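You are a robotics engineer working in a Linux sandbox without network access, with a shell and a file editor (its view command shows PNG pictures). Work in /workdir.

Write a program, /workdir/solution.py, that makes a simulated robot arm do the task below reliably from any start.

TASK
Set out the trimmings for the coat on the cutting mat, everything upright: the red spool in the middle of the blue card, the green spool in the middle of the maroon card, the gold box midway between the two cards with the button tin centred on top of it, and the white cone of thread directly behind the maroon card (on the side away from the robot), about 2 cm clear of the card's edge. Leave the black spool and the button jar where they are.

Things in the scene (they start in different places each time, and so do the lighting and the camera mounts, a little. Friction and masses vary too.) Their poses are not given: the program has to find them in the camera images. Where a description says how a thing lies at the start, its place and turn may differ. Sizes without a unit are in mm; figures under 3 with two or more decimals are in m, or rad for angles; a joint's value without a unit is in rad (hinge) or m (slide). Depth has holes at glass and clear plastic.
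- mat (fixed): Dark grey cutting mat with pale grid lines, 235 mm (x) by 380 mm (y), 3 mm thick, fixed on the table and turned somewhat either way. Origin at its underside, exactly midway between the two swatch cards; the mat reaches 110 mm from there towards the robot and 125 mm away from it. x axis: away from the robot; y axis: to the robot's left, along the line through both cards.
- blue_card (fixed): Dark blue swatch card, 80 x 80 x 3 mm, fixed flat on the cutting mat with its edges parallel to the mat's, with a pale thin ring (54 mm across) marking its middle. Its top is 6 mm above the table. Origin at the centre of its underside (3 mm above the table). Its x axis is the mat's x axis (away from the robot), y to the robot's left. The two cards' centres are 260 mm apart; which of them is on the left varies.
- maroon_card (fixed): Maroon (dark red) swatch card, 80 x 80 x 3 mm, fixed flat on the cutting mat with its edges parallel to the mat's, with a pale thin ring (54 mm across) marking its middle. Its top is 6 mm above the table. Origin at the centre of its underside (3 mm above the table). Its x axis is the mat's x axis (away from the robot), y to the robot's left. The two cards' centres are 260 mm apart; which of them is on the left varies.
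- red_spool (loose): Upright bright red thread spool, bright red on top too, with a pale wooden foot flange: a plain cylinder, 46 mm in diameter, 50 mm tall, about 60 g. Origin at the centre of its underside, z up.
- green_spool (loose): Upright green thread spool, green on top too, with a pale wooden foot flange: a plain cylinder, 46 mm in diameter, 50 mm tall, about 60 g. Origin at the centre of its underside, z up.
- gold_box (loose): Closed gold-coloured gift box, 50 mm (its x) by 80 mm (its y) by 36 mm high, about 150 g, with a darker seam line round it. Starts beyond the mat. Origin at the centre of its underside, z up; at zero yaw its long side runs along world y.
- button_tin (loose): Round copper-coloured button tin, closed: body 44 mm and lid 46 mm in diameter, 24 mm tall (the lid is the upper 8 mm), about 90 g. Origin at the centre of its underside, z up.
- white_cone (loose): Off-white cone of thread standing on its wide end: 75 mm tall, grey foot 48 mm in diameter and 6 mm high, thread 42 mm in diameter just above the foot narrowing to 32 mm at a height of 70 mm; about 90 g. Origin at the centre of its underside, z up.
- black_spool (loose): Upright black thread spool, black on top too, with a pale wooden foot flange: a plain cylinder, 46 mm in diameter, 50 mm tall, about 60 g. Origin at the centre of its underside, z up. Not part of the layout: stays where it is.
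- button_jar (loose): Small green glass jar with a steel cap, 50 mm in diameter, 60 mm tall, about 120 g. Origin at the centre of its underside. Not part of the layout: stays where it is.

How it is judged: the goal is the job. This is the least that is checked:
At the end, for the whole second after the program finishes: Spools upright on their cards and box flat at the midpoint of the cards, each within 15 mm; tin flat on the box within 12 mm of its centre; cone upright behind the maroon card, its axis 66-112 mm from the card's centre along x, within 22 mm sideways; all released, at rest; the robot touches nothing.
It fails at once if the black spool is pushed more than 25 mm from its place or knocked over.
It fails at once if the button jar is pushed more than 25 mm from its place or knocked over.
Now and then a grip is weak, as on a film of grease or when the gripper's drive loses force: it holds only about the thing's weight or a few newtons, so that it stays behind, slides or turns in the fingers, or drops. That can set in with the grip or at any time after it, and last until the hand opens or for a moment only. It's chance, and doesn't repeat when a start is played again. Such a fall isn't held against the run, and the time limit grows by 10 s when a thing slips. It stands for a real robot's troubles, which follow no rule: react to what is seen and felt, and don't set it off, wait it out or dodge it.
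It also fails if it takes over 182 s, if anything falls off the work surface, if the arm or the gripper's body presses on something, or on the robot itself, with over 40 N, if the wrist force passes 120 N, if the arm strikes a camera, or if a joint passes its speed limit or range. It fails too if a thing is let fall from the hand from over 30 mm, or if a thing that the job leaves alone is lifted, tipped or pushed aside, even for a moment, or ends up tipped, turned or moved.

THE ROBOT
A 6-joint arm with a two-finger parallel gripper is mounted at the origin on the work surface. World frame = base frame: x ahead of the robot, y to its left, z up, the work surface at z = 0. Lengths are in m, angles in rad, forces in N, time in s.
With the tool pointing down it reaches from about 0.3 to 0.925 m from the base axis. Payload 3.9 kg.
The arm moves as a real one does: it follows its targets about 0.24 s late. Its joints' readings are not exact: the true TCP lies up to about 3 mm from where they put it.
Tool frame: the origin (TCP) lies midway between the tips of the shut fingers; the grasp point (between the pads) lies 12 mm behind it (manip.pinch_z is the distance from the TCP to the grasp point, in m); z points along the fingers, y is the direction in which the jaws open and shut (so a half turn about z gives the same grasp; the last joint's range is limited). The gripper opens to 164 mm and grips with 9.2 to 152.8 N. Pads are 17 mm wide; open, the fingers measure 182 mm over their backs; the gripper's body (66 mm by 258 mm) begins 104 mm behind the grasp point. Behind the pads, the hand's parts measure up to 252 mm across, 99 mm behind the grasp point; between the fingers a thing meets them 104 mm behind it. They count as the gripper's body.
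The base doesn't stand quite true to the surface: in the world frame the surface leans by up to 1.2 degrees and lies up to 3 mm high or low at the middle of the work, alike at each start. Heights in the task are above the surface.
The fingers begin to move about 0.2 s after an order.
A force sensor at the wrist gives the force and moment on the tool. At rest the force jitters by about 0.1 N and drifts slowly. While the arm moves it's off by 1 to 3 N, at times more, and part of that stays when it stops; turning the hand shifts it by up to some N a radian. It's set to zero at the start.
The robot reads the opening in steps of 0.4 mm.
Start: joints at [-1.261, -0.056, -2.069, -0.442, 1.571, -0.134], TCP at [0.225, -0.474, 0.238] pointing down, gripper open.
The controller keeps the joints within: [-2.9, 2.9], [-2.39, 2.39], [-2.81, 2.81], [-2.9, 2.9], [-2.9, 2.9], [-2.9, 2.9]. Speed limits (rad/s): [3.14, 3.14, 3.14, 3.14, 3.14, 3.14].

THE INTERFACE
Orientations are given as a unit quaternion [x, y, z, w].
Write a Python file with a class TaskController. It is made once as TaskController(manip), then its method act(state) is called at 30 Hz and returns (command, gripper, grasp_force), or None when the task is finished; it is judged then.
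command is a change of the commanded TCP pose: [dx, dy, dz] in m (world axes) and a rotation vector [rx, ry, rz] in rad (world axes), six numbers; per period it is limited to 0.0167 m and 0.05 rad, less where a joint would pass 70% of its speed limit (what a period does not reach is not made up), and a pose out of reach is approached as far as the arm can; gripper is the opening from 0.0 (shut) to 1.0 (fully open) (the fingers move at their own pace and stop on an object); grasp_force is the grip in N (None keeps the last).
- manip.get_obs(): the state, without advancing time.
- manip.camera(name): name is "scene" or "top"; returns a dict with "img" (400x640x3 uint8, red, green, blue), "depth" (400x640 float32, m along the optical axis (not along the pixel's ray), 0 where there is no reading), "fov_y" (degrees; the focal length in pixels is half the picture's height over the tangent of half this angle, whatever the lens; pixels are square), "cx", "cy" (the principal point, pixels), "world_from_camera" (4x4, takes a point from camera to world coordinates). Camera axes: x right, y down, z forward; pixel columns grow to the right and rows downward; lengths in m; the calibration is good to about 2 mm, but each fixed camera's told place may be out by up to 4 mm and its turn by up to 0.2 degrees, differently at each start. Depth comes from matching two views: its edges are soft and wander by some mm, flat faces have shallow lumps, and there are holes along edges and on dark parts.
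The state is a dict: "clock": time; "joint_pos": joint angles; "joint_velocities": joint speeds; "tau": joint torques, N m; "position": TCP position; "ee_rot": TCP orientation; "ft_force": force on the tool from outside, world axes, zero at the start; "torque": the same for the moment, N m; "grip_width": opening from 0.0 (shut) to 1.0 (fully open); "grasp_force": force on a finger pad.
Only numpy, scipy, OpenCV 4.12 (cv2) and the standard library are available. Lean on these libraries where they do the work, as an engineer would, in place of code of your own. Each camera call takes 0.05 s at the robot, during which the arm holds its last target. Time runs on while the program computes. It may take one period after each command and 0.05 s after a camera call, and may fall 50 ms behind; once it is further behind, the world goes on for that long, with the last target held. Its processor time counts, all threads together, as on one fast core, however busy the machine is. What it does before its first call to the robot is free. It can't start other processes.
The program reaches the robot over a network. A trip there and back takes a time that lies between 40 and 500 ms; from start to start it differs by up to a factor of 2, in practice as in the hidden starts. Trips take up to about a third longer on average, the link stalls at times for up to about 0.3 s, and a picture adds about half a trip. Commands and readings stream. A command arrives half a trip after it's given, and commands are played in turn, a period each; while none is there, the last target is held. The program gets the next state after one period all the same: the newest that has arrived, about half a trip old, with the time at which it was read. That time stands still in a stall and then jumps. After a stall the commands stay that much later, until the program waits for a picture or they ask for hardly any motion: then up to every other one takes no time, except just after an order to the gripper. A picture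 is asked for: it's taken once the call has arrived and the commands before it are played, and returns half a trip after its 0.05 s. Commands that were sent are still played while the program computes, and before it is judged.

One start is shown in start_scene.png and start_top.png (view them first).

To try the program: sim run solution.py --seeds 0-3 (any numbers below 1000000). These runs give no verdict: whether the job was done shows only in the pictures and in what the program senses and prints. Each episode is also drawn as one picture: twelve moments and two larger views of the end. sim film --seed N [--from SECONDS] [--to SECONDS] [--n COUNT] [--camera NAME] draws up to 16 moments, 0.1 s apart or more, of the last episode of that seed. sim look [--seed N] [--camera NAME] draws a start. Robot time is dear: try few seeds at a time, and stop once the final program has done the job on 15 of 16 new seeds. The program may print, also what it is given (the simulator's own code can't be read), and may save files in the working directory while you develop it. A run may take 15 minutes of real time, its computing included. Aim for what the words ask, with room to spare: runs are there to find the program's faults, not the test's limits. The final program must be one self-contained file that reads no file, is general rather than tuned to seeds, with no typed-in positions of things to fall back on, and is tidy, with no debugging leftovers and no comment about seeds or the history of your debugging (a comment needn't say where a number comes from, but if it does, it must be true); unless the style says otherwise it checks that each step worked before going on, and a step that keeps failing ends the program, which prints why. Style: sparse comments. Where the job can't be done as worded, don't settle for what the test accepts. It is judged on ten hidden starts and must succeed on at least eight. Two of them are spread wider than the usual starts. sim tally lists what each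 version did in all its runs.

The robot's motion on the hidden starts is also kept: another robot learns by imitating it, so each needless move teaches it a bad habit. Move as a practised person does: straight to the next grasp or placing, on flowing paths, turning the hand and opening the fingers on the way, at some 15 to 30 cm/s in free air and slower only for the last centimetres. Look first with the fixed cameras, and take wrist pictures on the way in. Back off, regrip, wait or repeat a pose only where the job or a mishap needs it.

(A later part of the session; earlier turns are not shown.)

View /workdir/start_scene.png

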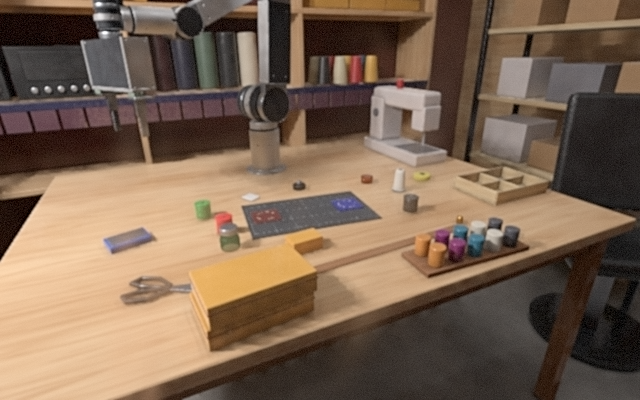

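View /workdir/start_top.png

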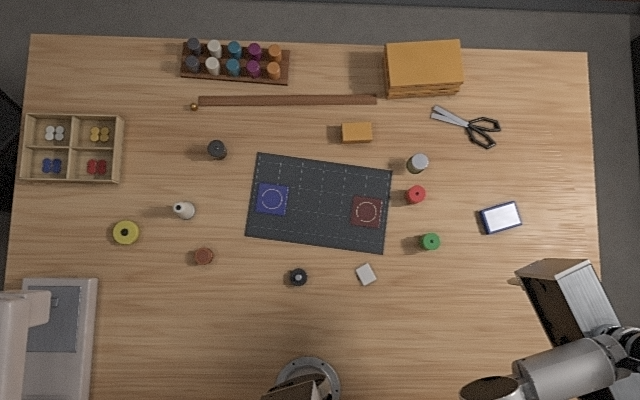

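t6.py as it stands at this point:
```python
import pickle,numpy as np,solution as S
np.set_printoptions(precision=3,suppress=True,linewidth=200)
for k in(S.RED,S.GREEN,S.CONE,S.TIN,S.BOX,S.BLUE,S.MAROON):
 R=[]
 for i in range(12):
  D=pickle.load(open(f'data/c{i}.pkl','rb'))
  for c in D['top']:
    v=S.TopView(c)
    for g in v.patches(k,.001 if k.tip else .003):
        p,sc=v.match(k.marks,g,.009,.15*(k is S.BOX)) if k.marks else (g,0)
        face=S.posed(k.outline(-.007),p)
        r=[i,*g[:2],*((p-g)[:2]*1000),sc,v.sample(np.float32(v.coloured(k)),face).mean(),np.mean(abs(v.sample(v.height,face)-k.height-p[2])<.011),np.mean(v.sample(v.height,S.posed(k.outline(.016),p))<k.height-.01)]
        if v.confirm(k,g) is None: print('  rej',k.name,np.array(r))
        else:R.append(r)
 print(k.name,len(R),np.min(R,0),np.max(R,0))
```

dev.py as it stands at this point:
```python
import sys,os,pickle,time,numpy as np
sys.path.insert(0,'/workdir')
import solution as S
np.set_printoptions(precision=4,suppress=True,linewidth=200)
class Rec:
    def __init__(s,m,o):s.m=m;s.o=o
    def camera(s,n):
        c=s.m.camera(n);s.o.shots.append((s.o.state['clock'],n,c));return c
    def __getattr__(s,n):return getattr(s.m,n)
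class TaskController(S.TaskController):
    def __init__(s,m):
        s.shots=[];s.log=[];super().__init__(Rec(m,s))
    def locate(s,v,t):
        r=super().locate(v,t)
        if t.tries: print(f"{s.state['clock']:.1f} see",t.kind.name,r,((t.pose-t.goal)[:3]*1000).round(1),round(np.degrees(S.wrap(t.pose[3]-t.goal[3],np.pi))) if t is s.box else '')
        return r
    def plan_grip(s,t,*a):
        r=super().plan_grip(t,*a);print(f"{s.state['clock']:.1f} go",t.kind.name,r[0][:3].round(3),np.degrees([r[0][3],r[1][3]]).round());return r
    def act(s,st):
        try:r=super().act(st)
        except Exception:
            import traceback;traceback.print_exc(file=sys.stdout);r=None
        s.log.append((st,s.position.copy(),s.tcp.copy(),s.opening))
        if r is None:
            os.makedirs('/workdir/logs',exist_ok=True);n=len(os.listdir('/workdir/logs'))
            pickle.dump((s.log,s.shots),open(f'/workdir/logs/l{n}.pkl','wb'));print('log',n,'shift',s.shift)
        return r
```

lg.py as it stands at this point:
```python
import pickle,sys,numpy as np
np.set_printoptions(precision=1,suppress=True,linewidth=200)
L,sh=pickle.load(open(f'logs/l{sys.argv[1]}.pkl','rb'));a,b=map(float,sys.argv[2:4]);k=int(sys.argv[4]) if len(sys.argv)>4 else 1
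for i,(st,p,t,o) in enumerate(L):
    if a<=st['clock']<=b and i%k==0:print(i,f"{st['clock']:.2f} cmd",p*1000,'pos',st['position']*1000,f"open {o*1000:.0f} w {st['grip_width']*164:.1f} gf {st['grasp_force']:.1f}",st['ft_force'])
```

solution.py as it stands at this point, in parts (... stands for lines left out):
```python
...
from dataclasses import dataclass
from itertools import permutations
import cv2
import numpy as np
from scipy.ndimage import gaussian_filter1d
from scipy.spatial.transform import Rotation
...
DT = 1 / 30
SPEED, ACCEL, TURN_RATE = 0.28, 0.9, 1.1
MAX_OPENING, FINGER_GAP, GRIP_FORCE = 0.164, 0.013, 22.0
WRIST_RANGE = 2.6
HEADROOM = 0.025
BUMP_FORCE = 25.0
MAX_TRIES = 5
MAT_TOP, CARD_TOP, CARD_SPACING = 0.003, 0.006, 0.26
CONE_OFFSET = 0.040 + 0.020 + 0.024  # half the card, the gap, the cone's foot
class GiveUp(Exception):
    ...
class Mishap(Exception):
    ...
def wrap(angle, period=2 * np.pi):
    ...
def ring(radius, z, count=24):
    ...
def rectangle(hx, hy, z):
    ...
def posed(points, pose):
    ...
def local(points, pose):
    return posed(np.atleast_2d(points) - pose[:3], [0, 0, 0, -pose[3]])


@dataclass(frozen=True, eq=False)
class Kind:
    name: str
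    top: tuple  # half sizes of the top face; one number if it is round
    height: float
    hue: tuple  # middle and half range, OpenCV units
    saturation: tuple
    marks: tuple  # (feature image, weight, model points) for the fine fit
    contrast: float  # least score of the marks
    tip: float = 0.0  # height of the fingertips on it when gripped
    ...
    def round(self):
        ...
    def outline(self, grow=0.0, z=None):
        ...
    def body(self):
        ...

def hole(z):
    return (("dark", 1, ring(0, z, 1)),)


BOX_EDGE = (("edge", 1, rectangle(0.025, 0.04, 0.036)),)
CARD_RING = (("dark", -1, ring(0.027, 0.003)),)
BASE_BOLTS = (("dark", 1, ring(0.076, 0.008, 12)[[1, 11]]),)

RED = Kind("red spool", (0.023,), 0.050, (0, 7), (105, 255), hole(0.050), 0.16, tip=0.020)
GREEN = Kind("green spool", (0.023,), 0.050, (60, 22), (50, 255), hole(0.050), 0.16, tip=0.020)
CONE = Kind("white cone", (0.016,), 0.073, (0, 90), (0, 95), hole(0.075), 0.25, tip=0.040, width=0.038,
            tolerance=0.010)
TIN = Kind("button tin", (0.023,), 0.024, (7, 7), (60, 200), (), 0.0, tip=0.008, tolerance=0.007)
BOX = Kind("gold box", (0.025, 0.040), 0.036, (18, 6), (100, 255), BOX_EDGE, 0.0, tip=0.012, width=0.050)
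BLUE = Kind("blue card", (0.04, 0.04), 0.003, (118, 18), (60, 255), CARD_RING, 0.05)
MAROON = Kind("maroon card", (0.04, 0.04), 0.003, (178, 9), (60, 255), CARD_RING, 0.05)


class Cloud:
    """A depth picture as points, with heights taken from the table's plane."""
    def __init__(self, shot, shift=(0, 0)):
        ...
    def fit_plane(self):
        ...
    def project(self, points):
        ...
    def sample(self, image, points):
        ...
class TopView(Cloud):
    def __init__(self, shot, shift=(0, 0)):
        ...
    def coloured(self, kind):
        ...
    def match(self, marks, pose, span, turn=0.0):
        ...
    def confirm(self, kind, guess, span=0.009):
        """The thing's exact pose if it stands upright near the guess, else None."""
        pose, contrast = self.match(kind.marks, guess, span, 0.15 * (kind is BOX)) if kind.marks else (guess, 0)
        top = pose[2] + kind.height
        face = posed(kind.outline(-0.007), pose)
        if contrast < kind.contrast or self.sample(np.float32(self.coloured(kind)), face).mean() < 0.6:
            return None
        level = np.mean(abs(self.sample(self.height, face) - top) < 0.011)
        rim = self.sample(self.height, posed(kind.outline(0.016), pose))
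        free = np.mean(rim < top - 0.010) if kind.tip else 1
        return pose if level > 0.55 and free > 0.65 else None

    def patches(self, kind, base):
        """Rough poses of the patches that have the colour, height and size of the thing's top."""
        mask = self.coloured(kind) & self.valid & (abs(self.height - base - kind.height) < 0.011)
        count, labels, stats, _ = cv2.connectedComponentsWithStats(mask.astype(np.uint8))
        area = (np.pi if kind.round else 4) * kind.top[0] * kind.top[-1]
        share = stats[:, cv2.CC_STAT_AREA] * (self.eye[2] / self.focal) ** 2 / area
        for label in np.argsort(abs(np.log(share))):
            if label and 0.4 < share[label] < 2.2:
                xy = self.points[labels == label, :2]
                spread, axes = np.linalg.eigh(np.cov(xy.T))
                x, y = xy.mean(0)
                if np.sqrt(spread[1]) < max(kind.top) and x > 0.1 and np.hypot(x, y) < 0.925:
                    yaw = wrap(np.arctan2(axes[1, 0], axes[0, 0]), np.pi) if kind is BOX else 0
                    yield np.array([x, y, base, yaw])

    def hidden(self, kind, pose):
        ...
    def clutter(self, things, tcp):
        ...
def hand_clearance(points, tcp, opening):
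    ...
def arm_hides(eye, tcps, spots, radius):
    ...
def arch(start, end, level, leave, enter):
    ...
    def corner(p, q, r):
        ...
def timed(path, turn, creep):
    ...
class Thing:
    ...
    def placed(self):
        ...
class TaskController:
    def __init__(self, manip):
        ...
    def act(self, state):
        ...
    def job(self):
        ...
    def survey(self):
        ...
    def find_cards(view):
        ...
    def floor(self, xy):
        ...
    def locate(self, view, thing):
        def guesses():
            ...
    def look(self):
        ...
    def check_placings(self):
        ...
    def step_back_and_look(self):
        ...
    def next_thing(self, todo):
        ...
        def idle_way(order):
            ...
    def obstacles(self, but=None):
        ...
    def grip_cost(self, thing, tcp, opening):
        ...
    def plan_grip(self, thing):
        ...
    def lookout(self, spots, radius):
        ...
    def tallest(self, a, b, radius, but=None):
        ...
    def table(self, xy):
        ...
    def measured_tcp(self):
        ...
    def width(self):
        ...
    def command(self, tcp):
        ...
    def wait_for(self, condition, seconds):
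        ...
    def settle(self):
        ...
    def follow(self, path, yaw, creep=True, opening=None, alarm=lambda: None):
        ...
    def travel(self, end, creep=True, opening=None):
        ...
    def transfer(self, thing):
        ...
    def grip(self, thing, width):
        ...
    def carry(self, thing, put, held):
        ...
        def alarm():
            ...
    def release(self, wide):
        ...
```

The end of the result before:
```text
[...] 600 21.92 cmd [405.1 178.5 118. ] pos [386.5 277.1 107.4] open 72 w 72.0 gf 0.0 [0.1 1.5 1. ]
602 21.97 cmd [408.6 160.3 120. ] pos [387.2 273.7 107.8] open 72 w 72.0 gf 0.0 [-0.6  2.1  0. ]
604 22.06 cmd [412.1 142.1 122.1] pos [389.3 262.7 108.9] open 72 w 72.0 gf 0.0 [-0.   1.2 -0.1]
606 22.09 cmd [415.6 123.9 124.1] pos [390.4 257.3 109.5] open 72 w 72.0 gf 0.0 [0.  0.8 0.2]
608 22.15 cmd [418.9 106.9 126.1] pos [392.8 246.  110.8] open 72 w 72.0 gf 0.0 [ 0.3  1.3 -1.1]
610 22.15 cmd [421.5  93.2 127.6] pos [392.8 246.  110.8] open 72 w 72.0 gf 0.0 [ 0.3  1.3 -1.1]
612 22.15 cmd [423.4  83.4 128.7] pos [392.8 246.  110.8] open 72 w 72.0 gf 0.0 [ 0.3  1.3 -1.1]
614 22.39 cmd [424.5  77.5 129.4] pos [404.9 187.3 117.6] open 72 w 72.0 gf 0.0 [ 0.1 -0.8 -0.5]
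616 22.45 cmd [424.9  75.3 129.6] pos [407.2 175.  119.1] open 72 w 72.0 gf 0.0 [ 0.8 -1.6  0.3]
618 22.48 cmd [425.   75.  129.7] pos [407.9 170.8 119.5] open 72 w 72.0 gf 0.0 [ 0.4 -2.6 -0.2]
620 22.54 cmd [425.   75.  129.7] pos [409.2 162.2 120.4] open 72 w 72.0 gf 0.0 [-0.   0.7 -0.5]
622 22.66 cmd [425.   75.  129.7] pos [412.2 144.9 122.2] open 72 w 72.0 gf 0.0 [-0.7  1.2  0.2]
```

```bash
cd /workdir; python3 - <<'E'
s=open('solution.py').read()
s=s.replace('''    tip: float = 0.0 ''','''    share: float = 0.55  # least share of the top face that must have its height and colour
    tip: float = 0.0 ''')
s=s.replace('''0.25, tip=0.040, width=0.038,
            tolerance''','''0.25, share=0.35, tip=0.040,
            width=0.038, tolerance''')
s=s.replace("(), 0.0, tip","(), 0.0, share=0.85, tip").replace("BOX_EDGE, 0.0,","BOX_EDGE, 5.5,")
a=s.index("        if contrast < kind.contrast");b=s.index("    def patches")
s=s[:a]+'''        colour = self.sample(np.float32(self.coloured(kind)), face).mean()
        level = np.mean(abs(self.sample(self.height, face) - top) < 0.011)
        rim = self.sample(self.height, posed(kind.outline(0.016), pose))
        free = np.mean(rim < top - 0.010) if kind.tip else 1
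        return pose if contrast >= kind.contrast and min(colour, level) > kind.share and free > 0.65 else None

'''+s[b:]
open('solution.py','w').write(s)
E
python3 t6.py | grep -v "rej button"; sim run dev.py --seeds 1-6
```

```text
red spool 24 [ 0.     0.332 -0.386 -2.    -5.5    0.3    1.     0.667  1.   ] [11.     0.615  0.4    3.     4.     0.461  1.     1.     1.   ]
green spool 24 [ 0.     0.274 -0.434 -1.    -5.5    0.323  1.     0.75   1.   ] [11.     0.601  0.398  3.5    3.     0.566  1.     1.     1.   ]
white cone 24 [ 0.     0.34  -0.407 -3.5   -5.5    0.47   1.     0.542  1.   ] [11.     0.642  0.325  4.     3.     0.985  1.     1.     1.   ]
button tin 24 [ 0.     0.299 -0.438  0.     0.     0.     1.     1.     1.   ] [11.     0.615  0.426  0.     0.     0.     1.     1.     1.   ]
gold box 24 [ 0.     0.644 -0.097 -2.5   -5.     8.392  1.     0.893  1.   ] [11.     0.706  0.124  4.     1.5    9.81   1.     1.     1.   ]
blue card 24 [ 0.     0.423 -0.176 -0.5   -2.     0.12   1.     1.     0.   ] [11.     0.506  0.214  1.     1.     0.196  1.     1.     0.   ]
maroon card 24 [ 0.     0.426 -0.174 -0.5   -2.5    0.116  0.943  1.     0.   ] [11.     0.527  0.257  1.5    0.5    0.181  1.     1.     0.   ]
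seed 1: ran (34.13 s, 0.17 s of it while the program computed)
  peaks (forces smoothed over 0.04 s; joint_speed as a share of its limit): {'wrist_N': 7.45, 'joint_speed': 0.44}
  printed:
    0.0 go green spool [ 0.406 -0.426  0.02 ] [-110. -110.]
    6.9 go gold box [ 0.646 -0.092  0.012] [-110.  -82.]
    9.6 see green spool True [-2.8 -0.4  0. ] 
    12.6 go red spool [ 0.618 -0.353  0.02 ] [-82. -82.]
    15.7 see gold box True [-3.  0.  0.] 1
    18.8 go white cone [ 0.478 -0.384  0.04 ] [-82. -82.]
    21.5 see red spool True [-1.1 -0.1  0. ] 
    26.0 go button tin [0.589 0.377 0.008] [-82. -82.]
    32.5 see red spool True [-1.1 -0.2  0. ] 
    32.5 see green spool True [-2.6 -0.   0. ] 
    32.5 see white cone True [-2.6 -2.4  0. ] 
    32.5 see gold box True [-2.5  0.   0. ] 0
    32.5 see button tin True [-1.1  1.1  0. ] 
    All five things are seen in their places.
    log 1 shift [ 0.0015 -0.0065]
seed 2: ran (32.64 s, 0.17 s of it while the program computed)
  peaks (forces smoothed over 0.04 s; joint_speed as a share of its limit): {'wrist_N': 5.9, 'joint_speed': 0.42}
  printed:
    0.0 go white cone [ 0.389 -0.414  0.04 ] [-65. -65.]
    6.5 go gold box [ 0.66  -0.017  0.012] [-77. -97.]
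    8.4 see white cone True [-3.7 -1.1  0. ] 
    11.3 go green spool [ 0.575 -0.25   0.02 ] [-52. -52.]
    13.5 see gold box True [-4.  -0.5  0. ] 0
    17.0 go red spool [0.342 0.326 0.02 ] [-52. -52.]
    19.2 see green spool True [-1.5 -4.2  0. ] 
    23.3 go button tin [ 0.528 -0.439  0.008] [-97. -97.]
    25.6 see red spool True [-1.7  1.7  0. ] 
    30.6 see red spool True [-1.5  1.6  0. ] 
    30.6 see green spool True [-1.4 -4.1  0. ] 
    30.6 see white cone True [-1.4 -1.5  0. ] 
    30.6 see gold box True [-3.5 -0.5  0. ] -1
    30.6 see button tin True [-3.8 -4.1  0. ] 
    All five things are seen in their places.
    log 3 shift [-0.0075 -0.001 ]
seed 3: ran (37.57 s, 0.17 s of it while the program computed)
  peaks (forces smoothed over 0.04 s; joint_speed as a share of its limit): {'wrist_N': 6.13, 'joint_speed': 0.38}
  printed:
    0.0 go red spool [ 0.329 -0.355  0.02 ] [-65. -65.]
    5.4 go white cone [ 0.547 -0.28   0.04 ] [-65. -65.]
    7.3 see red spool True [-3.3 -3.   0. ] 
    9.6 s: the white cone slipped out of the fingers
    10.7 see white cone True [  -3.9 -427.7   -3. ] 
    10.7 go white cone [ 0.552 -0.28   0.04 ] [-65. -65.]
    16.6 go gold box [ 0.667 -0.024  0.012] [-103.  -89.]
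    18.8 see white cone True [-5.3 -2.3  0. ] 
    21.6 go green spool [ 0.598 -0.354  0.02 ] [-44. -44.]
    24.3 see gold box True [-5.   1.5  0. ] 0
    28.3 go button tin [0.55  0.414 0.008] [-44. -44.]
    30.7 see green spool True [-2.1 -2.5  0. ] 
    35.9 see red spool True [-3.1 -2.9  0. ] 
    35.9 see green spool True [-2.3 -2.9  0. ] 
    35.9 see white cone True [-3.2 -2.2  0. ] 
    35.9 see gold box True [-5.   0.5  0. ] 0
    35.9 see button tin True [-2.3  1.   0. ] 
    All five things are seen in their places.
    log 4 shift [-0.0035  0.0015]
seed 4: ran (31.7 s, 0.17 s of it while the program computed)
  peaks (forces smoothed over 0.04 s; joint_speed as a share of its limit): {'wrist_N': 5.99, 'joint_speed': 0.43}
  printed:
    0.0 go white cone [ 0.496 -0.379  0.04 ] [-65. -65.]
    7.0 go gold box [ 0.693 -0.036  0.012] [-65. -97.]
    9.2 see white cone True [-0.5 -3.9  0. ] 
    11.9 go red spool [ 0.398 -0.234  0.02 ] [-97. -97.]
    14.2 see gold box True [-2.5 -1.5  0. ] 1
    16.6 go green spool [ 0.571 -0.335  0.02 ] [-52. -52.]
    18.9 see red spool True [-1.9  0.8  0. ] 
    22.8 go button tin [0.3   0.356 0.008] [-52. -52.]
    25.1 see green spool True [-0.8 -1.5  0. ] 
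    30.1 see red spool True [-1.8  0.9  0. ] 
    30.1 see green spool True [-1.  -1.2  0. ] 
    30.1 see white cone True [-0.3 -3.7  0. ] 
    30.1 see gold box True [-1.5 -1.5  0. ] 1
    30.1 see button tin True [-3.8  1.1  0. ] 
    All five things are seen in their places.
    log 2 shift [0.0015 0.0005]
seed 5: ran (32.03 s, 0.14 s of it while the program computed)
  peaks (forces smoothed over 0.04 s; joint_speed as a share of its limit): {'wrist_N': 5.12, 'joint_speed': 0.25}
  printed:
    0.0 go red spool [ 0.349 -0.356  0.02 ] [-65. -65.]
    6.3 go white cone [0.341 0.294 0.04 ] [-65. -65.]
    8.4 see red spool True [-0.6 -2.1  0. ] 
    12.4 go gold box [0.682 0.119 0.012] [-21.  -4.]
    14.8 see white cone True [-1.   0.6  0. ] 
    17.5 go green spool [0.441 0.321 0.02 ] [-4. -4.]
    20.0 see gold box True [-0.5  0.   0. ] -1
    23.8 go button tin [ 0.413 -0.279  0.008] [-4. -4.]
    25.7 see green spool True [-1.8 -0.1  0. ] 
    30.4 see red spool True [-0.3 -1.7  0. ] 
    30.4 see green spool True [ 0.3 -0.5  0. ] 
    30.4 see white cone True [-0.7  0.3  0. ] 
    30.4 see gold box True [-1.5  0.   0. ] 0
    30.4 see button tin True [1.4 1.9 0. ] 
    All five things are seen in their places.
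    log 6 shift [-0.    -0.001]
seed 6: ran (31.07 s, 0.14 s of it while the program computed)
  peaks (forces smoothed over 0.04 s; joint_speed as a share of its limit): {'wrist_N': 5.68, 'joint_speed': 0.32}
  printed:
    0.0 go green spool [ 0.563 -0.344  0.02 ] [-95. -95.]
    6.0 go white cone [ 0.631 -0.294  0.04 ] [-125. -125.]
    8.1 see green spool True [-3.2 -0.   0. ] 
    10.6 go gold box [0.678 0.125 0.012] [-114.  -92.]
    13.2 see white cone True [-4.2  1.   0. ] 
    16.3 go red spool [0.387 0.352 0.02 ] [-92. -92.]
    19.1 see gold box True [-3.  3.  0.] 0
    22.2 go button tin [0.612 0.289 0.008] [-92. -92.]
    29.4 see red spool True [-4.8  0.8  0. ] 
    29.4 see green spool True [-3.1 -0.1  0. ] 
    29.4 see white cone True [-1.8  3.2  0. ] 
    29.4 see gold box True [-3.  3.  0.] 0
    29.4 see button tin True [-3.5  5.5  0. ] 
    All five things are seen in their places.
    log 5 shift [-0.001  0.003]
seed 1 drawn, picture: /workdir/pics/film_19_1.png
seed 2 drawn, picture: /workdir/pics/film_19_2.png
seed 3 drawn, picture: /workdir/pics/film_19_3.png
seed 4 drawn, picture: /workdir/pics/film_19_4.png
seed 5 drawn, picture: /workdir/pics/film_19_5.png
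seed 6 drawn, picture: /workdir/pics/film_19_6.png
6 run
```

```bash
cd /workdir; python3 - <<'E'
s=open('solution.py').read()
s=s.replace("ring(0.076, 0.008, 12)[[1, 11]]","np.array([(0.068, 0.038, 0.008), (0.068, -0.038, 0.008)])")
open('solution.py','w').write(s)
E
cat > drop.py <<'E'
import sys;sys.path.insert(0,'/workdir')
import dev,numpy as np,solution as S
class TaskController(dev.TaskController):
    def carry(s,t,put,held,*a):
        g=super().carry(t,put,held,*a);p0=s.tcp.copy()
        f=np.random.default_rng(int(abs(p0[0])*1e5)).uniform(.15,.9) if t.tries==1 else 9
        n=0
        for c in g:
            if np.linalg.norm((s.tcp-p0)[:2])>f*np.linalg.norm((put-p0)[:2]):
                n+=1
                if n==1:print('  inject',t.kind.name,s.tcp.round(3))
                if n<8:c=(c[0],(held+.005)/.164,c[2])
            yield c
E
sim run drop.py --seeds 7-10
```

```text
seed 7: ran (31.07 s, 0.13 s of it while the program computed)
  peaks (forces smoothed over 0.04 s; joint_speed as a share of its limit): {'wrist_N': 90.96, 'joint_speed': 0.41}
  printed:
    0.0 go gold box [ 0.667 -0.094  0.012] [-49. -95.]
      inject gold box [ 0.582 -0.036  0.053 -1.151]
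    5.8 s: the gold box slipped out of the fingers
    6.8 see gold box True [ 206.5 -142.    -3. ] 45
    6.8 go gold box [ 0.667 -0.094  0.012] [-50. -95.]
    11.6 go green spool [0.275 0.331 0.02 ] [-95. -95.]
    14.1 see gold box True [-1.  -1.5  0. ] -1
      inject green spool [ 0.322  0.295  0.064 -1.652]
    17.0 s: the green spool slipped out of the fingers
    18.2 see green spool True [-149.4  109.    -6. ] 
    18.2 go green spool [0.322 0.286 0.02 ] [-95. -95.]
    22.2 go white cone [0.534 0.29  0.04 ] [-50. -50.]
    24.2 see green spool True [-1.6  2.9  0. ] 
      inject white cone [ 0.545  0.226  0.081 -0.867]
    26.9 s: the white cone slipped out of the fingers
    28.2 see white cone False [ 4.5 12.8  0. ] 
    29.5 see white cone False [ 4.5 12.8  0. ] 
    Stopped: the white cone is not to be seen upright
    log 7 shift [0.002 0.003]
seed 8: ran (42.33 s, 0.16 s of it while the program computed)
  peaks (forces smoothed over 0.04 s; joint_speed as a share of its limit): {'wrist_N': 5.26, 'joint_speed': 0.32}
  printed:
    0.0 go white cone [ 0.373 -0.363  0.04 ] [-65. -65.]
      inject white cone [ 0.455 -0.199  0.081 -1.127]
    5.7 s: the white cone slipped out of the fingers
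    6.8 see white cone True [ -81.9 -154.5   -3. ] 
    6.8 go white cone [ 0.453 -0.193  0.04 ] [-65. -65.]
    11.2 s: the white cone slipped out of the fingers
    12.3 see white cone True [ -59.  -143.9   -3. ] 
    12.3 go white cone [ 0.475 -0.182  0.04 ] [-65. -65.]
    16.9 go gold box [0.654 0.001 0.012] [-94. -85.]
      inject gold box [ 0.528  0.05   0.076 -1.542]
    22.1 s: the gold box slipped out of the fingers
    23.3 see white cone True [ 3.4 -2.3  0. ] 
    23.3 see gold box True [ 73.  -32.3   0. ] -4
    23.3 go gold box [0.513 0.052 0.015] [-89. -85.]
    27.3 s: the gold box slipped out of the fingers
    28.3 see gold box True [ 70.6 -33.4   0. ] -8
    28.3 go gold box [0.51  0.051 0.015] [-93. -85.]
    32.3 go red spool [0.592 0.311 0.02 ] [-85. -85.]
      inject red spool [ 0.509  0.262  0.064 -1.486]
    37.3 s: the red spool slipped out of the fingers
    38.4 see red spool False [27.2 16.4  0. ] 
    38.4 see gold box True [-0.5 -0.5  0. ] 0
    40.7 see red spool False [27.2 16.4  0. ] 
    Stopped: the red spool is not to be seen upright
    log 8 shift [-0.     0.001]
seed 9: ran (55.41 s, 0.17 s of it while the program computed)
  peaks (forces smoothed over 0.04 s; joint_speed as a share of its limit): {'wrist_N': 10.21, 'joint_speed': 0.41}
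  printed:
    0.0 go red spool [ 0.471 -0.389  0.02 ] [-65. -65.]
      inject red spool [ 0.493 -0.031  0.064 -1.127]
    6.4 s: the red spool slipped out of the fingers
    7.5 see red spool True [ -21. -125.   -3.] 
    7.5 go red spool [ 0.481 -0.012  0.023] [-65. -65.]
    11.9 go white cone [0.639 0.322 0.04 ] [-65. -65.]
    16.2 s: the white cone slipped out of the fingers
    17.5 see red spool True [ 0.3 -1.   0. ] 
    17.5 see white cone True [ 24.6 458.2  -3. ] 
    17.5 go white cone [0.631 0.319 0.04 ] [-65. -65.]
    22.9 go gold box [0.703 0.071 0.012] [-96. -85.]
    25.2 see white cone True [-1.3  1.5  0. ] 
      inject gold box [ 0.646  0.045  0.053 -1.634]
    28.2 s: the gold box slipped out of the fingers
    29.4 see gold box True [123.2  53.3   0. ] -6
    29.4 go gold box [0.635 0.037 0.015] [-91. -85.]
    33.8 go button tin [0.361 0.357 0.008] [-85. -85.]
    36.5 see gold box True [-1.5  1.5  0. ] -2
      inject button tin [ 0.423  0.202  0.089 -1.49 ]
    39.7 s: the button tin slipped out of the fingers
    40.6 see button tin True [-79.4 194.5 -39. ] 
    40.6 go button tin [0.431 0.179 0.008] [-85. -85.]
    45.5 go green spool [0.577 0.399 0.02 ] [-40. -40.]
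    48.3 see button tin True [-0.5  0.8  0. ] 
      inject green spool [ 0.552  0.145  0.108 -0.705]
    51.8 s: the green spool slipped out of the fingers
    52.5 see green spool False [ 22.4 208.2  -3. ] 
    53.8 see green spool False [ 22.4 208.2  -3. ] 
    Stopped: the green spool is not to be seen upright
    log 10 shift [-0.0045 -0.0015]
seed 10: ran (64.81 s, 0.23 s of it while the program computed)
  peaks (forces smoothed over 0.04 s; joint_speed as a share of its limit): {'wrist_N': 117.28, 'joint_speed': 0.39}
  printed:
    0.0 go green spool [ 0.299 -0.313  0.02 ] [-65. -65.]
      inject green spool [ 0.371 -0.167  0.064 -1.127]
    5.9 s: the green spool slipped out of the fingers
    6.7 see green spool True [ -86.9 -227.    -3. ] 
    6.7 go green spool [ 0.406 -0.146  0.023] [-65. -65.]
    11.9 go white cone [0.562 0.239 0.04 ] [-65. -65.]
    13.9 see green spool True [-1.  -0.2  0. ] 
      inject white cone [ 0.568  0.168  0.081 -1.127]
    16.8 s: the white cone slipped out of the fingers
    18.1 see white cone True [-2.6 85.3 -3. ] 
    18.1 go white cone [0.574 0.157 0.04 ] [-65. -65.]
    22.1 go gold box [0.692 0.032 0.012] [-41.  -6.]
      inject gold box [ 0.519 -0.033  0.111 -0.164]
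    27.7 s: the gold box slipped out of the fingers
    29.0 see white cone True [-3.1 -2.9  0. ] 
    29.0 see gold box True [47.3  6.   0. ] -2
    29.0 go gold box [ 0.527 -0.042  0.015] [-8. -6.]
    33.6 s: the gold box slipped out of the fingers
    34.9 see gold box True [45.6  5.5  0. ] -3
    34.9 go gold box [ 0.525 -0.043  0.015] [-9. -6.]
    38.9 go button tin [0.472 0.425 0.008] [-6. -6.]
    41.9 see gold box True [ 0. -1.  0.] 1
      inject button tin [ 0.475  0.229  0.089 -0.106]
    45.3 s: the button tin slipped out of the fingers
    46.1 see button tin True [ -4.3 251.6 -39. ] 
    46.1 go button tin [0.475 0.202 0.008] [-6. -6.]
    51.4 go red spool [ 0.456 -0.323  0.02 ] [-6. -6.]
    53.6 see button tin True [0.2 0.1 0. ] 
      inject red spool [ 0.459 -0.266  0.064 -0.106]
    56.5 s: the red spool slipped out of the fingers
    57.8 see red spool True [ -4.2 -76.8  -6. ] 
    57.8 go red spool [ 0.461 -0.254  0.02 ] [-6. -6.]
    63.1 see red spool True [-1.4  2.3  0. ] 
    63.1 see green spool True [-0.7  0.   0. ] 
    63.1 see white cone True [-2.7 -3.1  0. ] 
    63.1 see gold box True [-0.5 -1.   0. ] 1
    63.1 see button tin True [ 1.4 -1.1  0. ] 
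    All five things are seen in their places.
    log 9 shift [-0.0005 -0.0005]
seed 7 drawn, picture: /workdir/pics/film_23_7.png
seed 8 drawn, picture: /workdir/pics/film_23_8.png
seed 9 drawn, picture: /workdir/pics/film_23_9.png
seed 10 drawn, picture: /workdir/pics/film_23_10.png
4 run
```

```bash
cd /workdir; python3 - <<'E'
import pickle,numpy as np
for n in range(11):
    L,_=pickle.load(open(f'logs/l{n}.pkl','rb'))
    F=np.array([np.linalg.norm(l[0]['ft_force']) for l in L]);print(n,F.max().round(1),L[F.argmax()][0]['clock'],'weak',sorted({round(l[0]['clock']) for l in L if 1<l[0]['grasp_force']<12}))
E
python3 lg.py 7 3.0 5.5 2; echo;python3 lg.py 9 31.2 33.3 2
```

View /workdir/pics/film_23_8.png

```text
0 12.4 29.8667 weak [11, 20]
1 10.9 31.0 weak [7, 26, 31]
2 6.1 25.875 weak [3, 7, 10]
3 5.9 9.1917 weak [6, 23]
4 11.3 28.2 weak [5, 8, 9, 19]
5 6.2 19.9583 weak [6, 16, 28]
6 5.0 15.65 weak [6, 29]
7 95.5 26.2583 weak [4, 5, 16, 26]
8 5.7 25.7333 weak [3, 10, 26]
9 116.0 26.75 weak [3, 4, 12, 22, 32, 44, 62]
10 12.5 33.6917 weak [15, 38, 44]
74 3.00 cmd [667.1 -94.8  44.9] pos [ 594.9 -157.3  106.1] open 76 w 76.0 gf 0.0 [-0.1 -1.4  0.4]
76 3.07 cmd [667.4 -94.5  37. ] pos [ 608.5 -145.6  101.1] open 76 w 76.0 gf 0.0 [ 0.9 -0.5  0. ]
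78 3.14 cmd [667.4 -94.5  30.6] pos [ 623.6 -132.7   94.6] open 76 w 76.0 gf 0.0 [ 1.6 -0.2  0.1]
80 3.21 cmd [667.4 -94.5  25.4] pos [ 635.9 -122.2   87.5] open 76 w 76.0 gf 0.0 [ 1.8 -0.8  0.4]
82 3.27 cmd [667.4 -94.5  21.1] pos [ 644.9 -114.2   80.1] open 76 w 76.0 gf 0.0 [ 1.9 -0.1  0.7]
84 3.33 cmd [667.4 -94.5  17.7] pos [ 652.9 -106.9   70.8] open 76 w 76.0 gf 0.0 [1.4 1.  0.2]
86 3.41 cmd [667.4 -94.5  15.6] pos [ 659.  -101.2   60.1] open 76 w 76.0 gf 0.0 [0.  0.9 0.7]
88 3.47 cmd [667.4 -94.5  14.1] pos [661.9 -98.4  52.2] open 76 w 76.0 gf 0.0 [ 0.2  0.3 -0.3]
90 3.53 cmd [667.4 -94.5  13.4] pos [664.  -96.5  44. ] open 76 w 76.0 gf 0.0 [1.1 1.  0.3]
92 3.60 cmd [667.4 -94.5  13.3] pos [665.4 -95.5  36.9] open 0 w 76.0 gf 0.0 [-0.3  1.3 -0.9]
94 3.67 cmd [667.4 -94.5  13.3] pos [666.6 -95.1  31.2] open 0 w 76.0 gf 0.0 [-0.4  0.4 -1.2]
96 3.71 cmd [667.4 -94.5  13.3] pos [667.3 -95.1  28.2] open 0 w 76.0 gf 0.0 [ 0.6 -0.2 -0.6]
98 3.81 cmd [667.4 -94.5  13.3] pos [668.  -95.   22.3] open 0 w 76.0 gf 0.0 [-0.2  0.1  0.1]
100 3.88 cmd [667.4 -94.5  13.3] pos [667.9 -94.9  19.2] open 0 w 76.0 gf 0.0 [-0.2  0.3 -0.2]
102 3.93 cmd [667.4 -94.5  13.3] pos [667.8 -94.9  17.3] open 0 w 76.0 gf 0.0 [-0.3 -0.7  0.1]
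104 4.01 cmd [667.4 -94.5  13.3] pos [667.7 -94.8  15.7] open 0 w 76.0 gf 0.0 [ 0.1  0.2 -0.3]
106 4.07 cmd [667.4 -94.5  13.3] pos [667.7 -94.8  15. ] open 0 w 72.8 gf 0.0 [-0.   0.5 -0.5]
108 4.13 cmd [667.4 -94.5  13.3] pos [667.7 -94.8  14.5] open 0 w 64.5 gf 0.0 [-0.4 -0.1  0. ]
110 4.20 cmd [667.4 -94.5  13.3] pos [667.7 -94.7  14.2] open 0 w 54.9 gf 0.0 [-0.2 -0.3  0.2]
112 4.28 cmd [667.4 -94.5  13.7] pos [667.7 -94.7  14.1] open 0 w 49.7 gf 21.9 [-0.7 -0.1  1.8]
114 4.33 cmd [667.4 -94.5  15.9] pos [667.7 -94.7  14.1] open 0 w 49.7 gf 21.9 [-1.3  0.2  2.9]
116 4.40 cmd [667.2 -94.3  21.8] pos [667.8 -94.7  14.1] open 0 w 49.7 gf 22.0 [-1.3  0.   3.6]
118 4.47 cmd [665.4 -93.1  31.1] pos [667.8 -94.7  14. ] open 0 w 50.1 gf 7.4 [ 0.4 -0.1  0.6]
120 4.53 cmd [660.6 -89.8  40.5] pos [667.6 -94.7  13.8] open 0 w 50.1 gf 4.5 [0.1 0.3 0.4]
122 4.61 cmd [652.2 -84.   47.7] pos [667.6 -94.7  13.7] open 0 w 50.1 gf 4.4 [0.1 0.3 0.4]
124 4.67 cmd [639.9 -75.6  52.4] pos [667.2 -94.6  14. ] open 0 w 50.1 gf 4.4 [ 0.1  0.  -1.4]
126 4.73 cmd [625.  -65.3  54.4] pos [666.5 -94.4  16.1] open 0 w 50.1 gf 4.4 [ 0.1  0.  -1.2]
128 4.80 cmd [609.7 -54.8  54.8] pos [665.9 -93.9  21.2] open 0 w 50.1 gf 4.4 [ 0.1 -0.  -0.5]
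130 4.88 cmd [595.1 -44.7  54.9] pos [663.9 -92.3  29.4] open 0 w 49.7 gf 4.4 [ 0.7 -1.1 -0.9]
132 4.93 cmd [582.4 -36.   55. ] pos [660.3 -89.7  36.2] open 0 w 37.8 gf 0.0 [-0.1 -1.7  0.4]
134 4.98 cmd [574.  -30.3  55.1] pos [655.5 -86.2  41.4] open 0 w 23.1 gf 0.0 [ 2.1 -0.3  2.1]
136 5.08 cmd [569.4 -27.1  55.1] pos [641.9 -76.7  48.2] open 0 w 4.0 gf 0.0 [0.9 0.7 1.7]
138 5.14 cmd [568.5 -26.5  55.1] pos [629.8 -68.2  51.3] open 0 w 0.8 gf 0.0 [ 0.6 -1.3 -0.1]
140 5.19 cmd [568.5 -26.5  55.1] pos [619.9 -61.3  52.9] open 76 w 0.4 gf 0.0 [ 0.3 -1.5  0.5]
142 5.28 cmd [568.5 -26.5  55.1] pos [603.6 -49.9  54.2] open 76 w 0.4 gf 0.0 [-0.6 -0.6 -0.3]
144 5.34 cmd [568.5 -26.5  55.1] pos [592.2 -42.1  54.8] open 76 w 1.6 gf 0.0 [-0.8 -0.8 -1.2]
146 5.40 cmd [568.5 -26.5  55.1] pos [584.2 -36.7  55.1] open 76 w 7.6 gf 0.0 [-1.   0.6 -0.7]
148 5.47 cmd [568.5 -26.5  55.1] pos [577.3 -32.1  55.3] open 76 w 17.9 gf 0.0 [-0.9  1.6 -0.1]

868 31.25 cmd [526.5 -42.3  14.4] pos [526.8 -42.8  22. ] open 0 w 105.8 gf 0.0 [-0.  -0.6 -1. ]
870 31.32 cmd [526.5 -42.3  14.4] pos [526.8 -42.7  19.2] open 0 w 105.8 gf 0.0 [ 0.1 -0.1 -0.5]
872 31.38 cmd [526.5 -42.3  14.4] pos [526.7 -42.6  17.3] open 0 w 105.8 gf 0.0 [ 0.5  0.1 -0.4]
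874 31.45 cmd [526.5 -42.3  14.4] pos [526.7 -42.6  16.3] open 0 w 105.8 gf 0.0 [-0.1 -0.4 -0.3]
876 31.50 cmd [526.5 -42.3  14.4] pos [526.8 -42.6  15.8] open 0 w 102.6 gf 0.0 [-0.4 -0.5 -0.4]
878 31.57 cmd [526.5 -42.3  14.4] pos [526.7 -42.6  15.4] open 0 w 93.5 gf 0.0 [-0.4 -0.6 -0.3]
880 31.65 cmd [526.5 -42.3  14.4] pos [526.7 -42.5  15.2] open 0 w 82.8 gf 0.0 [-0.3 -0.2  0.2]
882 31.72 cmd [526.5 -42.3  15.3] pos [526.8 -42.6  15.1] open 0 w 80.0 gf 22.0 [-0.8 -0.1  1.7]
884 31.78 cmd [526.5 -42.4  19.4] pos [526.9 -42.6  15.1] open 0 w 80.0 gf 22.0 [-0.7 -0.2  2.8]
886 31.84 cmd [526.  -42.4  27.3] pos [526.9 -42.6  15.1] open 0 w 80.0 gf 22.0 [-0.7 -0.1  3.5]
888 31.89 cmd [523.8 -42.7  37.4] pos [526.9 -42.6  15. ] open 0 w 80.0 gf 13.6 [ 0.2 -0.3  1.1]
890 31.95 cmd [519.  -43.3  45.7] pos [526.8 -42.7  15. ] open 0 w 80.0 gf 11.8 [ 0.4 -0.6  0.9]
892 32.04 cmd [511.6 -44.2  50.6] pos [526.6 -42.6  15. ] open 0 w 80.0 gf 11.7 [ 0.7 -0.2 -1.7]
894 32.12 cmd [502.1 -45.4  52.2] pos [525.6 -42.3  16.4] open 0 w 80.0 gf 11.7 [-0.4  0.  -2.2]
896 32.17 cmd [492.6 -46.6  50.3] pos [524.8 -42.2  19.2] open 0 w 80.0 gf 11.7 [-0.7 -1.  -2.7]
898 32.25 cmd [485.6 -47.5  45.2] pos [524.  -42.   25.8] open 0 w 80.0 gf 11.7 [ 0.8 -0.4 -2.6]
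900 32.30 cmd [481.7 -48.   38.5] pos [523.3 -42.2  31.5] open 0 w 79.6 gf 11.7 [ 1.  -0.6 -1.8]
902 32.38 cmd [480.1 -48.2  32.8] pos [519.9 -43.1  40.7] open 0 w 66.0 gf 0.0 [ 1.1 -0.8  0.6]
904 32.45 cmd [479.6 -48.3  29.2] pos [514.1 -43.9  45.7] open 0 w 46.2 gf 0.0 [ 0.5 -0.3  1.4]
906 32.51 cmd [479.4 -48.3  27.4] pos [507.6 -44.6  47.9] open 0 w 28.6 gf 0.0 [0.4 0.1 1.5]
908 32.58 cmd [479.4 -48.3  27.1] pos [498.7 -45.7  47.2] open 0 w 8.0 gf 0.0 [-0.5 -1.4  0.4]
910 32.64 cmd [479.4 -48.3  27.1] pos [493.  -46.5  44.9] open 106 w 2.4 gf 0.0 [-1.3 -0.   0.8]
912 32.68 cmd [479.4 -48.3  27.1] pos [489.8 -47.   42.7] open 106 w 0.8 gf 0.0 [-0.7 -0.1  0.3]
914 32.68 cmd [479.4 -48.3  27.1] pos [489.8 -47.   42.7] open 106 w 0.8 gf 0.0 [-0.7 -0.1  0.3]
916 32.83 cmd [479.4 -48.3  27.1] pos [482.7 -47.9  34.1] open 106 w 0.4 gf 0.0 [-0.  -0.8 -1. ]
918 32.91 cmd [479.4 -48.3  27.1] pos [481.2 -48.2  31.2] open 106 w 0.4 gf 0.0 [ 0.2 -0.6 -0.3]
920 32.98 cmd [479.4 -48.3  27.1] pos [480.4 -48.3  29.5] open 106 w 1.2 gf 0.0 [-0.1 -0.9 -0. ]
922 33.03 cmd [479.4 -48.3  27.1] pos [480.1 -48.4  28.8] open 106 w 5.6 gf 0.0 [-0.2 -0.5 -0.6]
924 33.12 cmd [479.4 -48.3  27.1] pos [479.8 -48.5  28.1] open 106 w 16.7 gf 0.0 [-0.3 -0.4 -0.1]
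926 33.17 cmd [479.4 -48.3  27.1] pos [479.7 -48.5  27.9] open 106 w 25.1 gf 0.0 [-0.4 -0.7 -0.1]
928 33.24 cmd [479.4 -48.3  27.1] pos [479.6 -48.5  27.7] open 106 w 35.0 gf 0.0 [-0.4 -0.4 -0. ]
930 33.29 cmd [479.4 -48.3  27.1] pos [479.6 -48.5  27.6] open 106 w 42.6 gf 0.0 [-0.3 -0.4 -0.1]
```

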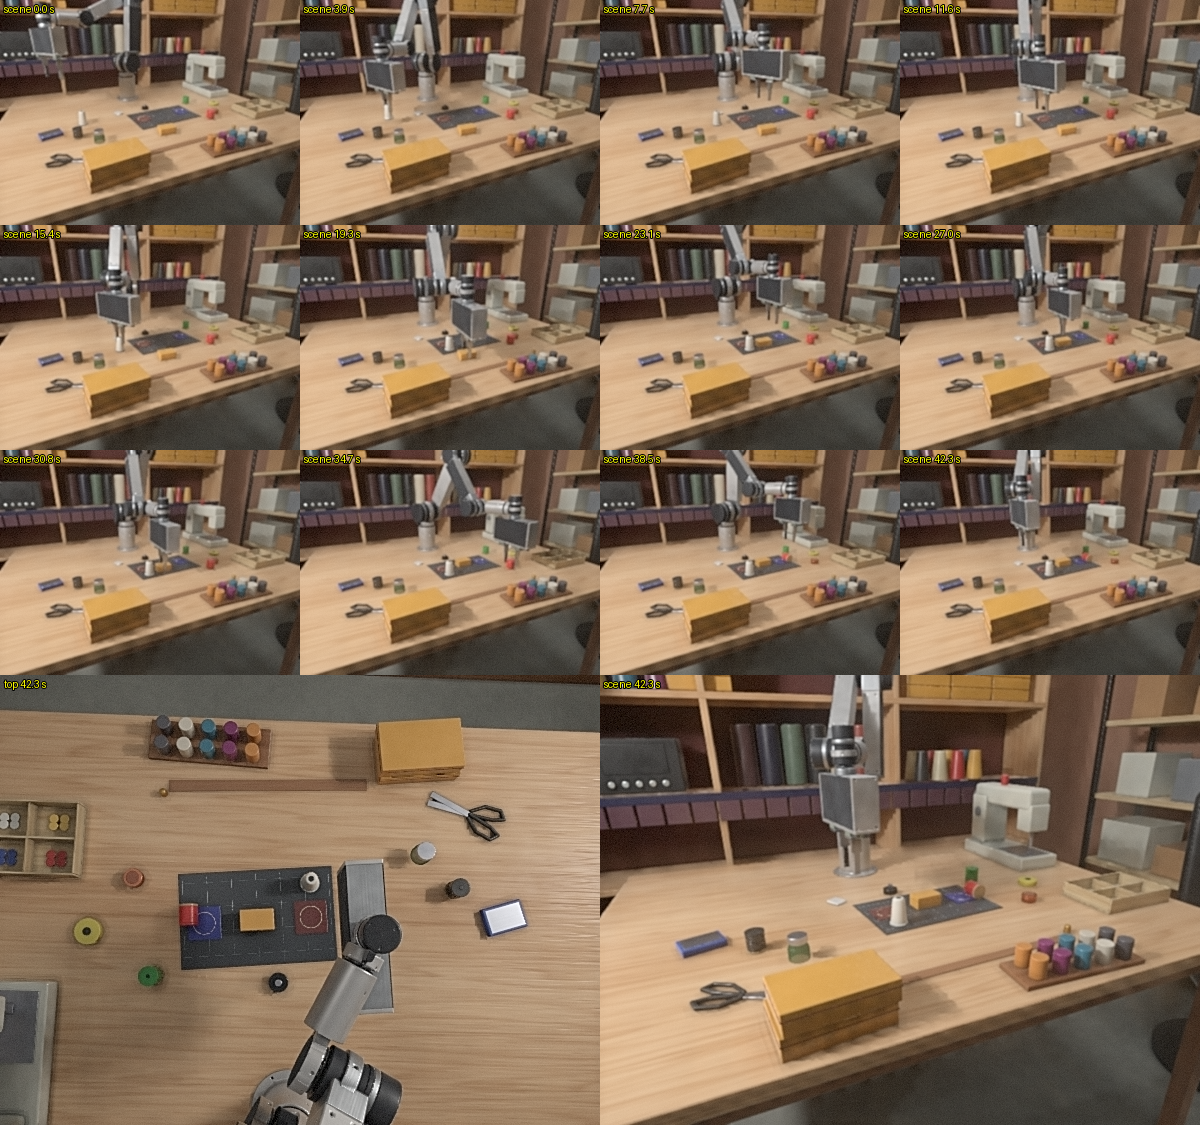

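```bash
cd /workdir; cat > weak.py <<'E'
import pickle,numpy as np,sys
for n in range(int(sys.argv[1]),int(sys.argv[2])+1):
    L,_=pickle.load(open(f'logs/l{n}.pkl','rb'))
    t=np.array([l[0]['clock'] for l in L]);g=np.array([l[0]['grasp_force'] for l in L]);w=np.array([l[0]['grip_width']*164 for l in L])
    on=np.flatnonzero((g[1:]>1)&(g[:-1]<=1))+1;off=np.flatnonzero((g[1:]<=1)&(g[:-1]>1))+1
    for a,b in zip(on,off):
        k=a+np.flatnonzero(g[a:b]<17)
        if len(set(t[k]))>2 or w[min(b+4,len(w)-1)]<w[b-1]-2: print(n,f'grip {t[a]:.2f}..{t[b]:.2f} w {w[a+1]:.0f}->{w[b-1]:.0f}->{w[min(b+4,len(w)-1)]:.0f}','weak',(t[k[[0,-1]]]-t[a]).round(2) if len(k) else '',np.median(g[k]).round(1) if len(k) else '')
E
python3 weak.py 0 10; python3 lg.py 7 25.5 26.9 2; echo;python3 lg.py 9 25.9 27.6 2
```

```text
0 grip 19.55..20.26 w 46->45->2 weak [0.22 0.68] 5.0
4 grip 7.96..8.69 w 35->28->2 weak [0.21 0.7 ] 11.6
4 grip 19.39..19.43 w 55->60->50 weak [0. 0.] 2.0
7 grip 4.28..4.90 w 50->50->8 weak [0.19 0.6 ] 4.4
7 grip 9.27..11.63 w 50->50->75 weak [0.27 2.1 ] 15.3
8 grip 9.61..10.35 w 35->25->1 weak [0.21 0.71] 2.3
8 grip 19.37..20.73 w 50->50->45 weak  
8 grip 25.57..26.24 w 50->50->3 weak [0.2  0.48] 4.9
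9 grip 3.04..4.38 w 46->46->51 weak [0.21 1.28] 4.8
9 grip 26.52..26.85 w 35->20->1 weak  
9 grip 31.68..32.38 w 80->76->29 weak [0.19 0.67] 11.7
10 grip 14.65..15.28 w 34->31->2 weak [0.2 0.6] 2.3
716 25.55 cmd [552.9 182.2  74.2] pos [541.2 258.5  78.1] open 0 w 34.2 gf 21.9 [ 0.3 -0.4 -0.3]
718 25.62 cmd [553.9 176.1  69. ] pos [543.9 242.9  80.9] open 0 w 34.2 gf 21.9 [ 0.3 -0.3  0.5]
720 25.68 cmd [554.5 172.5  63.4] pos [546.1 230.3  81.8] open 0 w 36.6 gf 0.0 [ 1.5 -0.6  1.4]
722 25.73 cmd [554.8 170.9  58.2] pos [547.4 221.7  81.7] open 0 w 38.2 gf 0.0 [-0.2 -0.9  1.3]
724 25.82 cmd [554.9 170.4  53.8] pos [550.3 204.6  80. ] open 0 w 39.0 gf 0.0 [-0.  -0.3 -1.1]
726 25.88 cmd [554.9 170.4  50.1] pos [552.2 194.4  77.8] open 0 w 39.0 gf 0.0 [ 0.2 -0.6  0.2]
728 25.96 cmd [554.9 170.4  47.2] pos [555.5 186.5  75.2] open 0 w 34.2 gf 12.6 [ 1.   3.7 25.8]
730 26.01 cmd [554.9 170.4  45.4] pos [559.4 183.2  75. ] open 0 w 27.8 gf 20.3 [ 4.3  3.3 40.2]
732 26.07 cmd [554.9 170.4  45.2] pos [564.3 179.5  74.4] open 0 w 18.3 gf 29.4 [ 6.6 -0.6 59.7]
734 26.15 cmd [554.9 170.4  45.1] pos [569.2 175.3  73.4] open 0 w 7.2 gf 37.8 [11.3 -8.3 77. ]
736 26.22 cmd [554.9 170.4  45.1] pos [572.7 171.3  72. ] open 0 w 2.0 gf 44.8 [ 12.8 -16.9  87.1]
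738 26.26 cmd [554.9 170.4  45.1] pos [574.5 169.   71.1] open 64 w 0.8 gf 48.1 [ 14.3 -22.6  91.6]
740 26.36 cmd [554.9 170.4  45.1] pos [557.2 169.9  51.9] open 64 w 0.4 gf 0.0 [-4.1  0.5 -5.4]
742 26.41 cmd [554.9 170.4  45.1] pos [555.1 169.5  48.5] open 64 w 0.4 gf 0.0 [-1.8  0.3 -1.8]
744 26.49 cmd [554.9 170.4  45.1] pos [555.4 169.6  47.1] open 64 w 0.4 gf 0.0 [ 0.3 -0.1 -0.1]
746 26.56 cmd [554.9 170.4  45.1] pos [555.4 169.7  46.5] open 64 w 0.4 gf 0.0 [ 0.3 -0.  -0.4]
748 26.61 cmd [554.9 170.4  45.1] pos [555.3 169.8  46.1] open 64 w 1.2 gf 0.0 [-0.   0.1  0.3]
750 26.68 cmd [554.9 170.4  45.1] pos [555.2 170.   45.8] open 64 w 8.8 gf 0.0 [ 0.3 -0.2  0. ]
752 26.74 cmd [554.9 170.4  45.1] pos [555.2 170.1  45.7] open 64 w 16.7 gf 0.0 [ 0.2  0.1 -0.1]
754 26.80 cmd [554.9 170.4  45.1] pos [555.1 170.1  45.6] open 64 w 25.1 gf 0.0 [ 0.2  0.1 -0.2]
756 26.88 cmd [554.9 170.4  45.1] pos [555.  170.2  45.5] open 64 w 37.4 gf 0.0 [ 0.3 -0.1 -0.1]

720 25.90 cmd [480.9 -47.7  52.1] pos [541.8 -26.3 112.1] open 0 w 80.0 gf 22.0 [-0.7 -2.3 -0.1]
722 25.97 cmd [480.  -48.   43.3] pos [527.5 -31.8 109. ] open 0 w 82.0 gf 0.0 [-0.5 -1.6  1.3]
724 26.05 cmd [479.5 -48.2  36. ] pos [512.4 -37.6 101. ] open 0 w 84.3 gf 0.0 [-0.9  1.1  2.2]
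726 26.12 cmd [479.3 -48.3  30. ] pos [502.9 -41.2  91.7] open 0 w 84.7 gf 0.0 [-0.9 -0.5  1. ]
728 26.18 cmd [479.2 -48.3  25.1] pos [495.6 -43.9  81. ] open 0 w 83.9 gf 0.0 [-1.4 -0.9  0.8]
730 26.24 cmd [479.2 -48.3  21.2] pos [490.8 -45.5  71.3] open 0 w 78.0 gf 0.0 [-2.3 -0.6 -0.9]
732 26.27 cmd [479.2 -48.3  17.9] pos [489.2 -46.1  67.4] open 0 w 74.8 gf 0.0 [-1.9 -0.8 -0.3]
734 26.27 cmd [479.2 -48.3  15.9] pos [489.2 -46.1  67.4] open 0 w 74.8 gf 0.0 [-1.9 -0.8 -0.3]
736 26.46 cmd [479.2 -48.3  15.1] pos [482.5 -48.3  42.2] open 0 w 46.9 gf 0.0 [-1.  -0.9 -0.6]
738 26.52 cmd [479.2 -48.3  14.8] pos [482.  -49.   37.3] open 0 w 38.2 gf 21.5 [-11.5  -4.6  37.7]
740 26.57 cmd [479.2 -48.3  14.8] pos [485.3 -51.1  36.8] open 0 w 29.8 gf 24.7 [-6.2 -6.2 48.9]
742 26.65 cmd [479.2 -48.3  14.8] pos [488.7 -52.3  36.2] open 106 w 25.5 gf 40.9 [-14.2  -1.6  81.7]
744 26.72 cmd [479.2 -48.3  14.8] pos [491.6 -52.9  35.7] open 106 w 24.7 gf 52.4 [-17.1  -0.7 104.4]
746 26.75 cmd [479.2 -48.3  14.8] pos [493.1 -53.2  35.5] open 106 w 24.7 gf 57.4 [-19.    0.8 114.4]
748 26.85 cmd [479.2 -48.3  14.8] pos [488.8 -52.3  28. ] open 106 w 8.8 gf 0.0 [-0.8 -1.  -3.7]
750 26.92 cmd [479.2 -48.3  14.8] pos [480.7 -49.2  19.6] open 106 w 2.4 gf 0.0 [-2.2 -0.1 -3. ]
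752 26.97 cmd [479.2 -48.3  14.8] pos [480.  -49.1  18. ] open 106 w 0.8 gf 0.0 [-0.9 -0.2 -0.8]
754 27.05 cmd [479.2 -48.3  14.8] pos [479.9 -49.   16.8] open 106 w 0.4 gf 0.0 [-0.2 -0.5  0.1]
756 27.12 cmd [479.2 -48.3  14.8] pos [479.7 -49.   16.1] open 106 w 4.4 gf 0.0 [ 0.  -0.5 -0.1]
758 27.18 cmd [479.2 -48.3  14.8] pos [479.5 -48.9  15.7] open 106 w 13.1 gf 0.0 [ 0.2 -0.2  0.3]
760 27.25 cmd [479.2 -48.3  14.8] pos [479.5 -48.9  15.5] open 106 w 22.7 gf 0.0 [ 0.2 -0.3 -0.1]
762 27.31 cmd [479.2 -48.3  14.8] pos [479.4 -48.8  15.3] open 106 w 31.4 gf 0.0 [ 0.2 -0.1  0.2]
764 27.38 cmd [479.2 -48.3  14.8] pos [479.3 -48.8  15.2] open 106 w 42.6 gf 0.0 [-0.2 -0.4  0. ]
766 27.43 cmd [479.2 -48.3  14.8] pos [479.3 -48.8  15.2] open 106 w 49.7 gf 0.0 [-0.2 -0.4  0.1]
768 27.52 cmd [479.2 -48.3  14.8] pos [479.3 -48.7  15.1] open 106 w 62.1 gf 0.0 [ 0.  -0.2  0.2]
770 27.58 cmd [479.2 -48.3  14.8] pos [479.3 -48.7  15.1] open 106 w 72.0 gf 0.0 [-0.1 -0.3  0.1]
```

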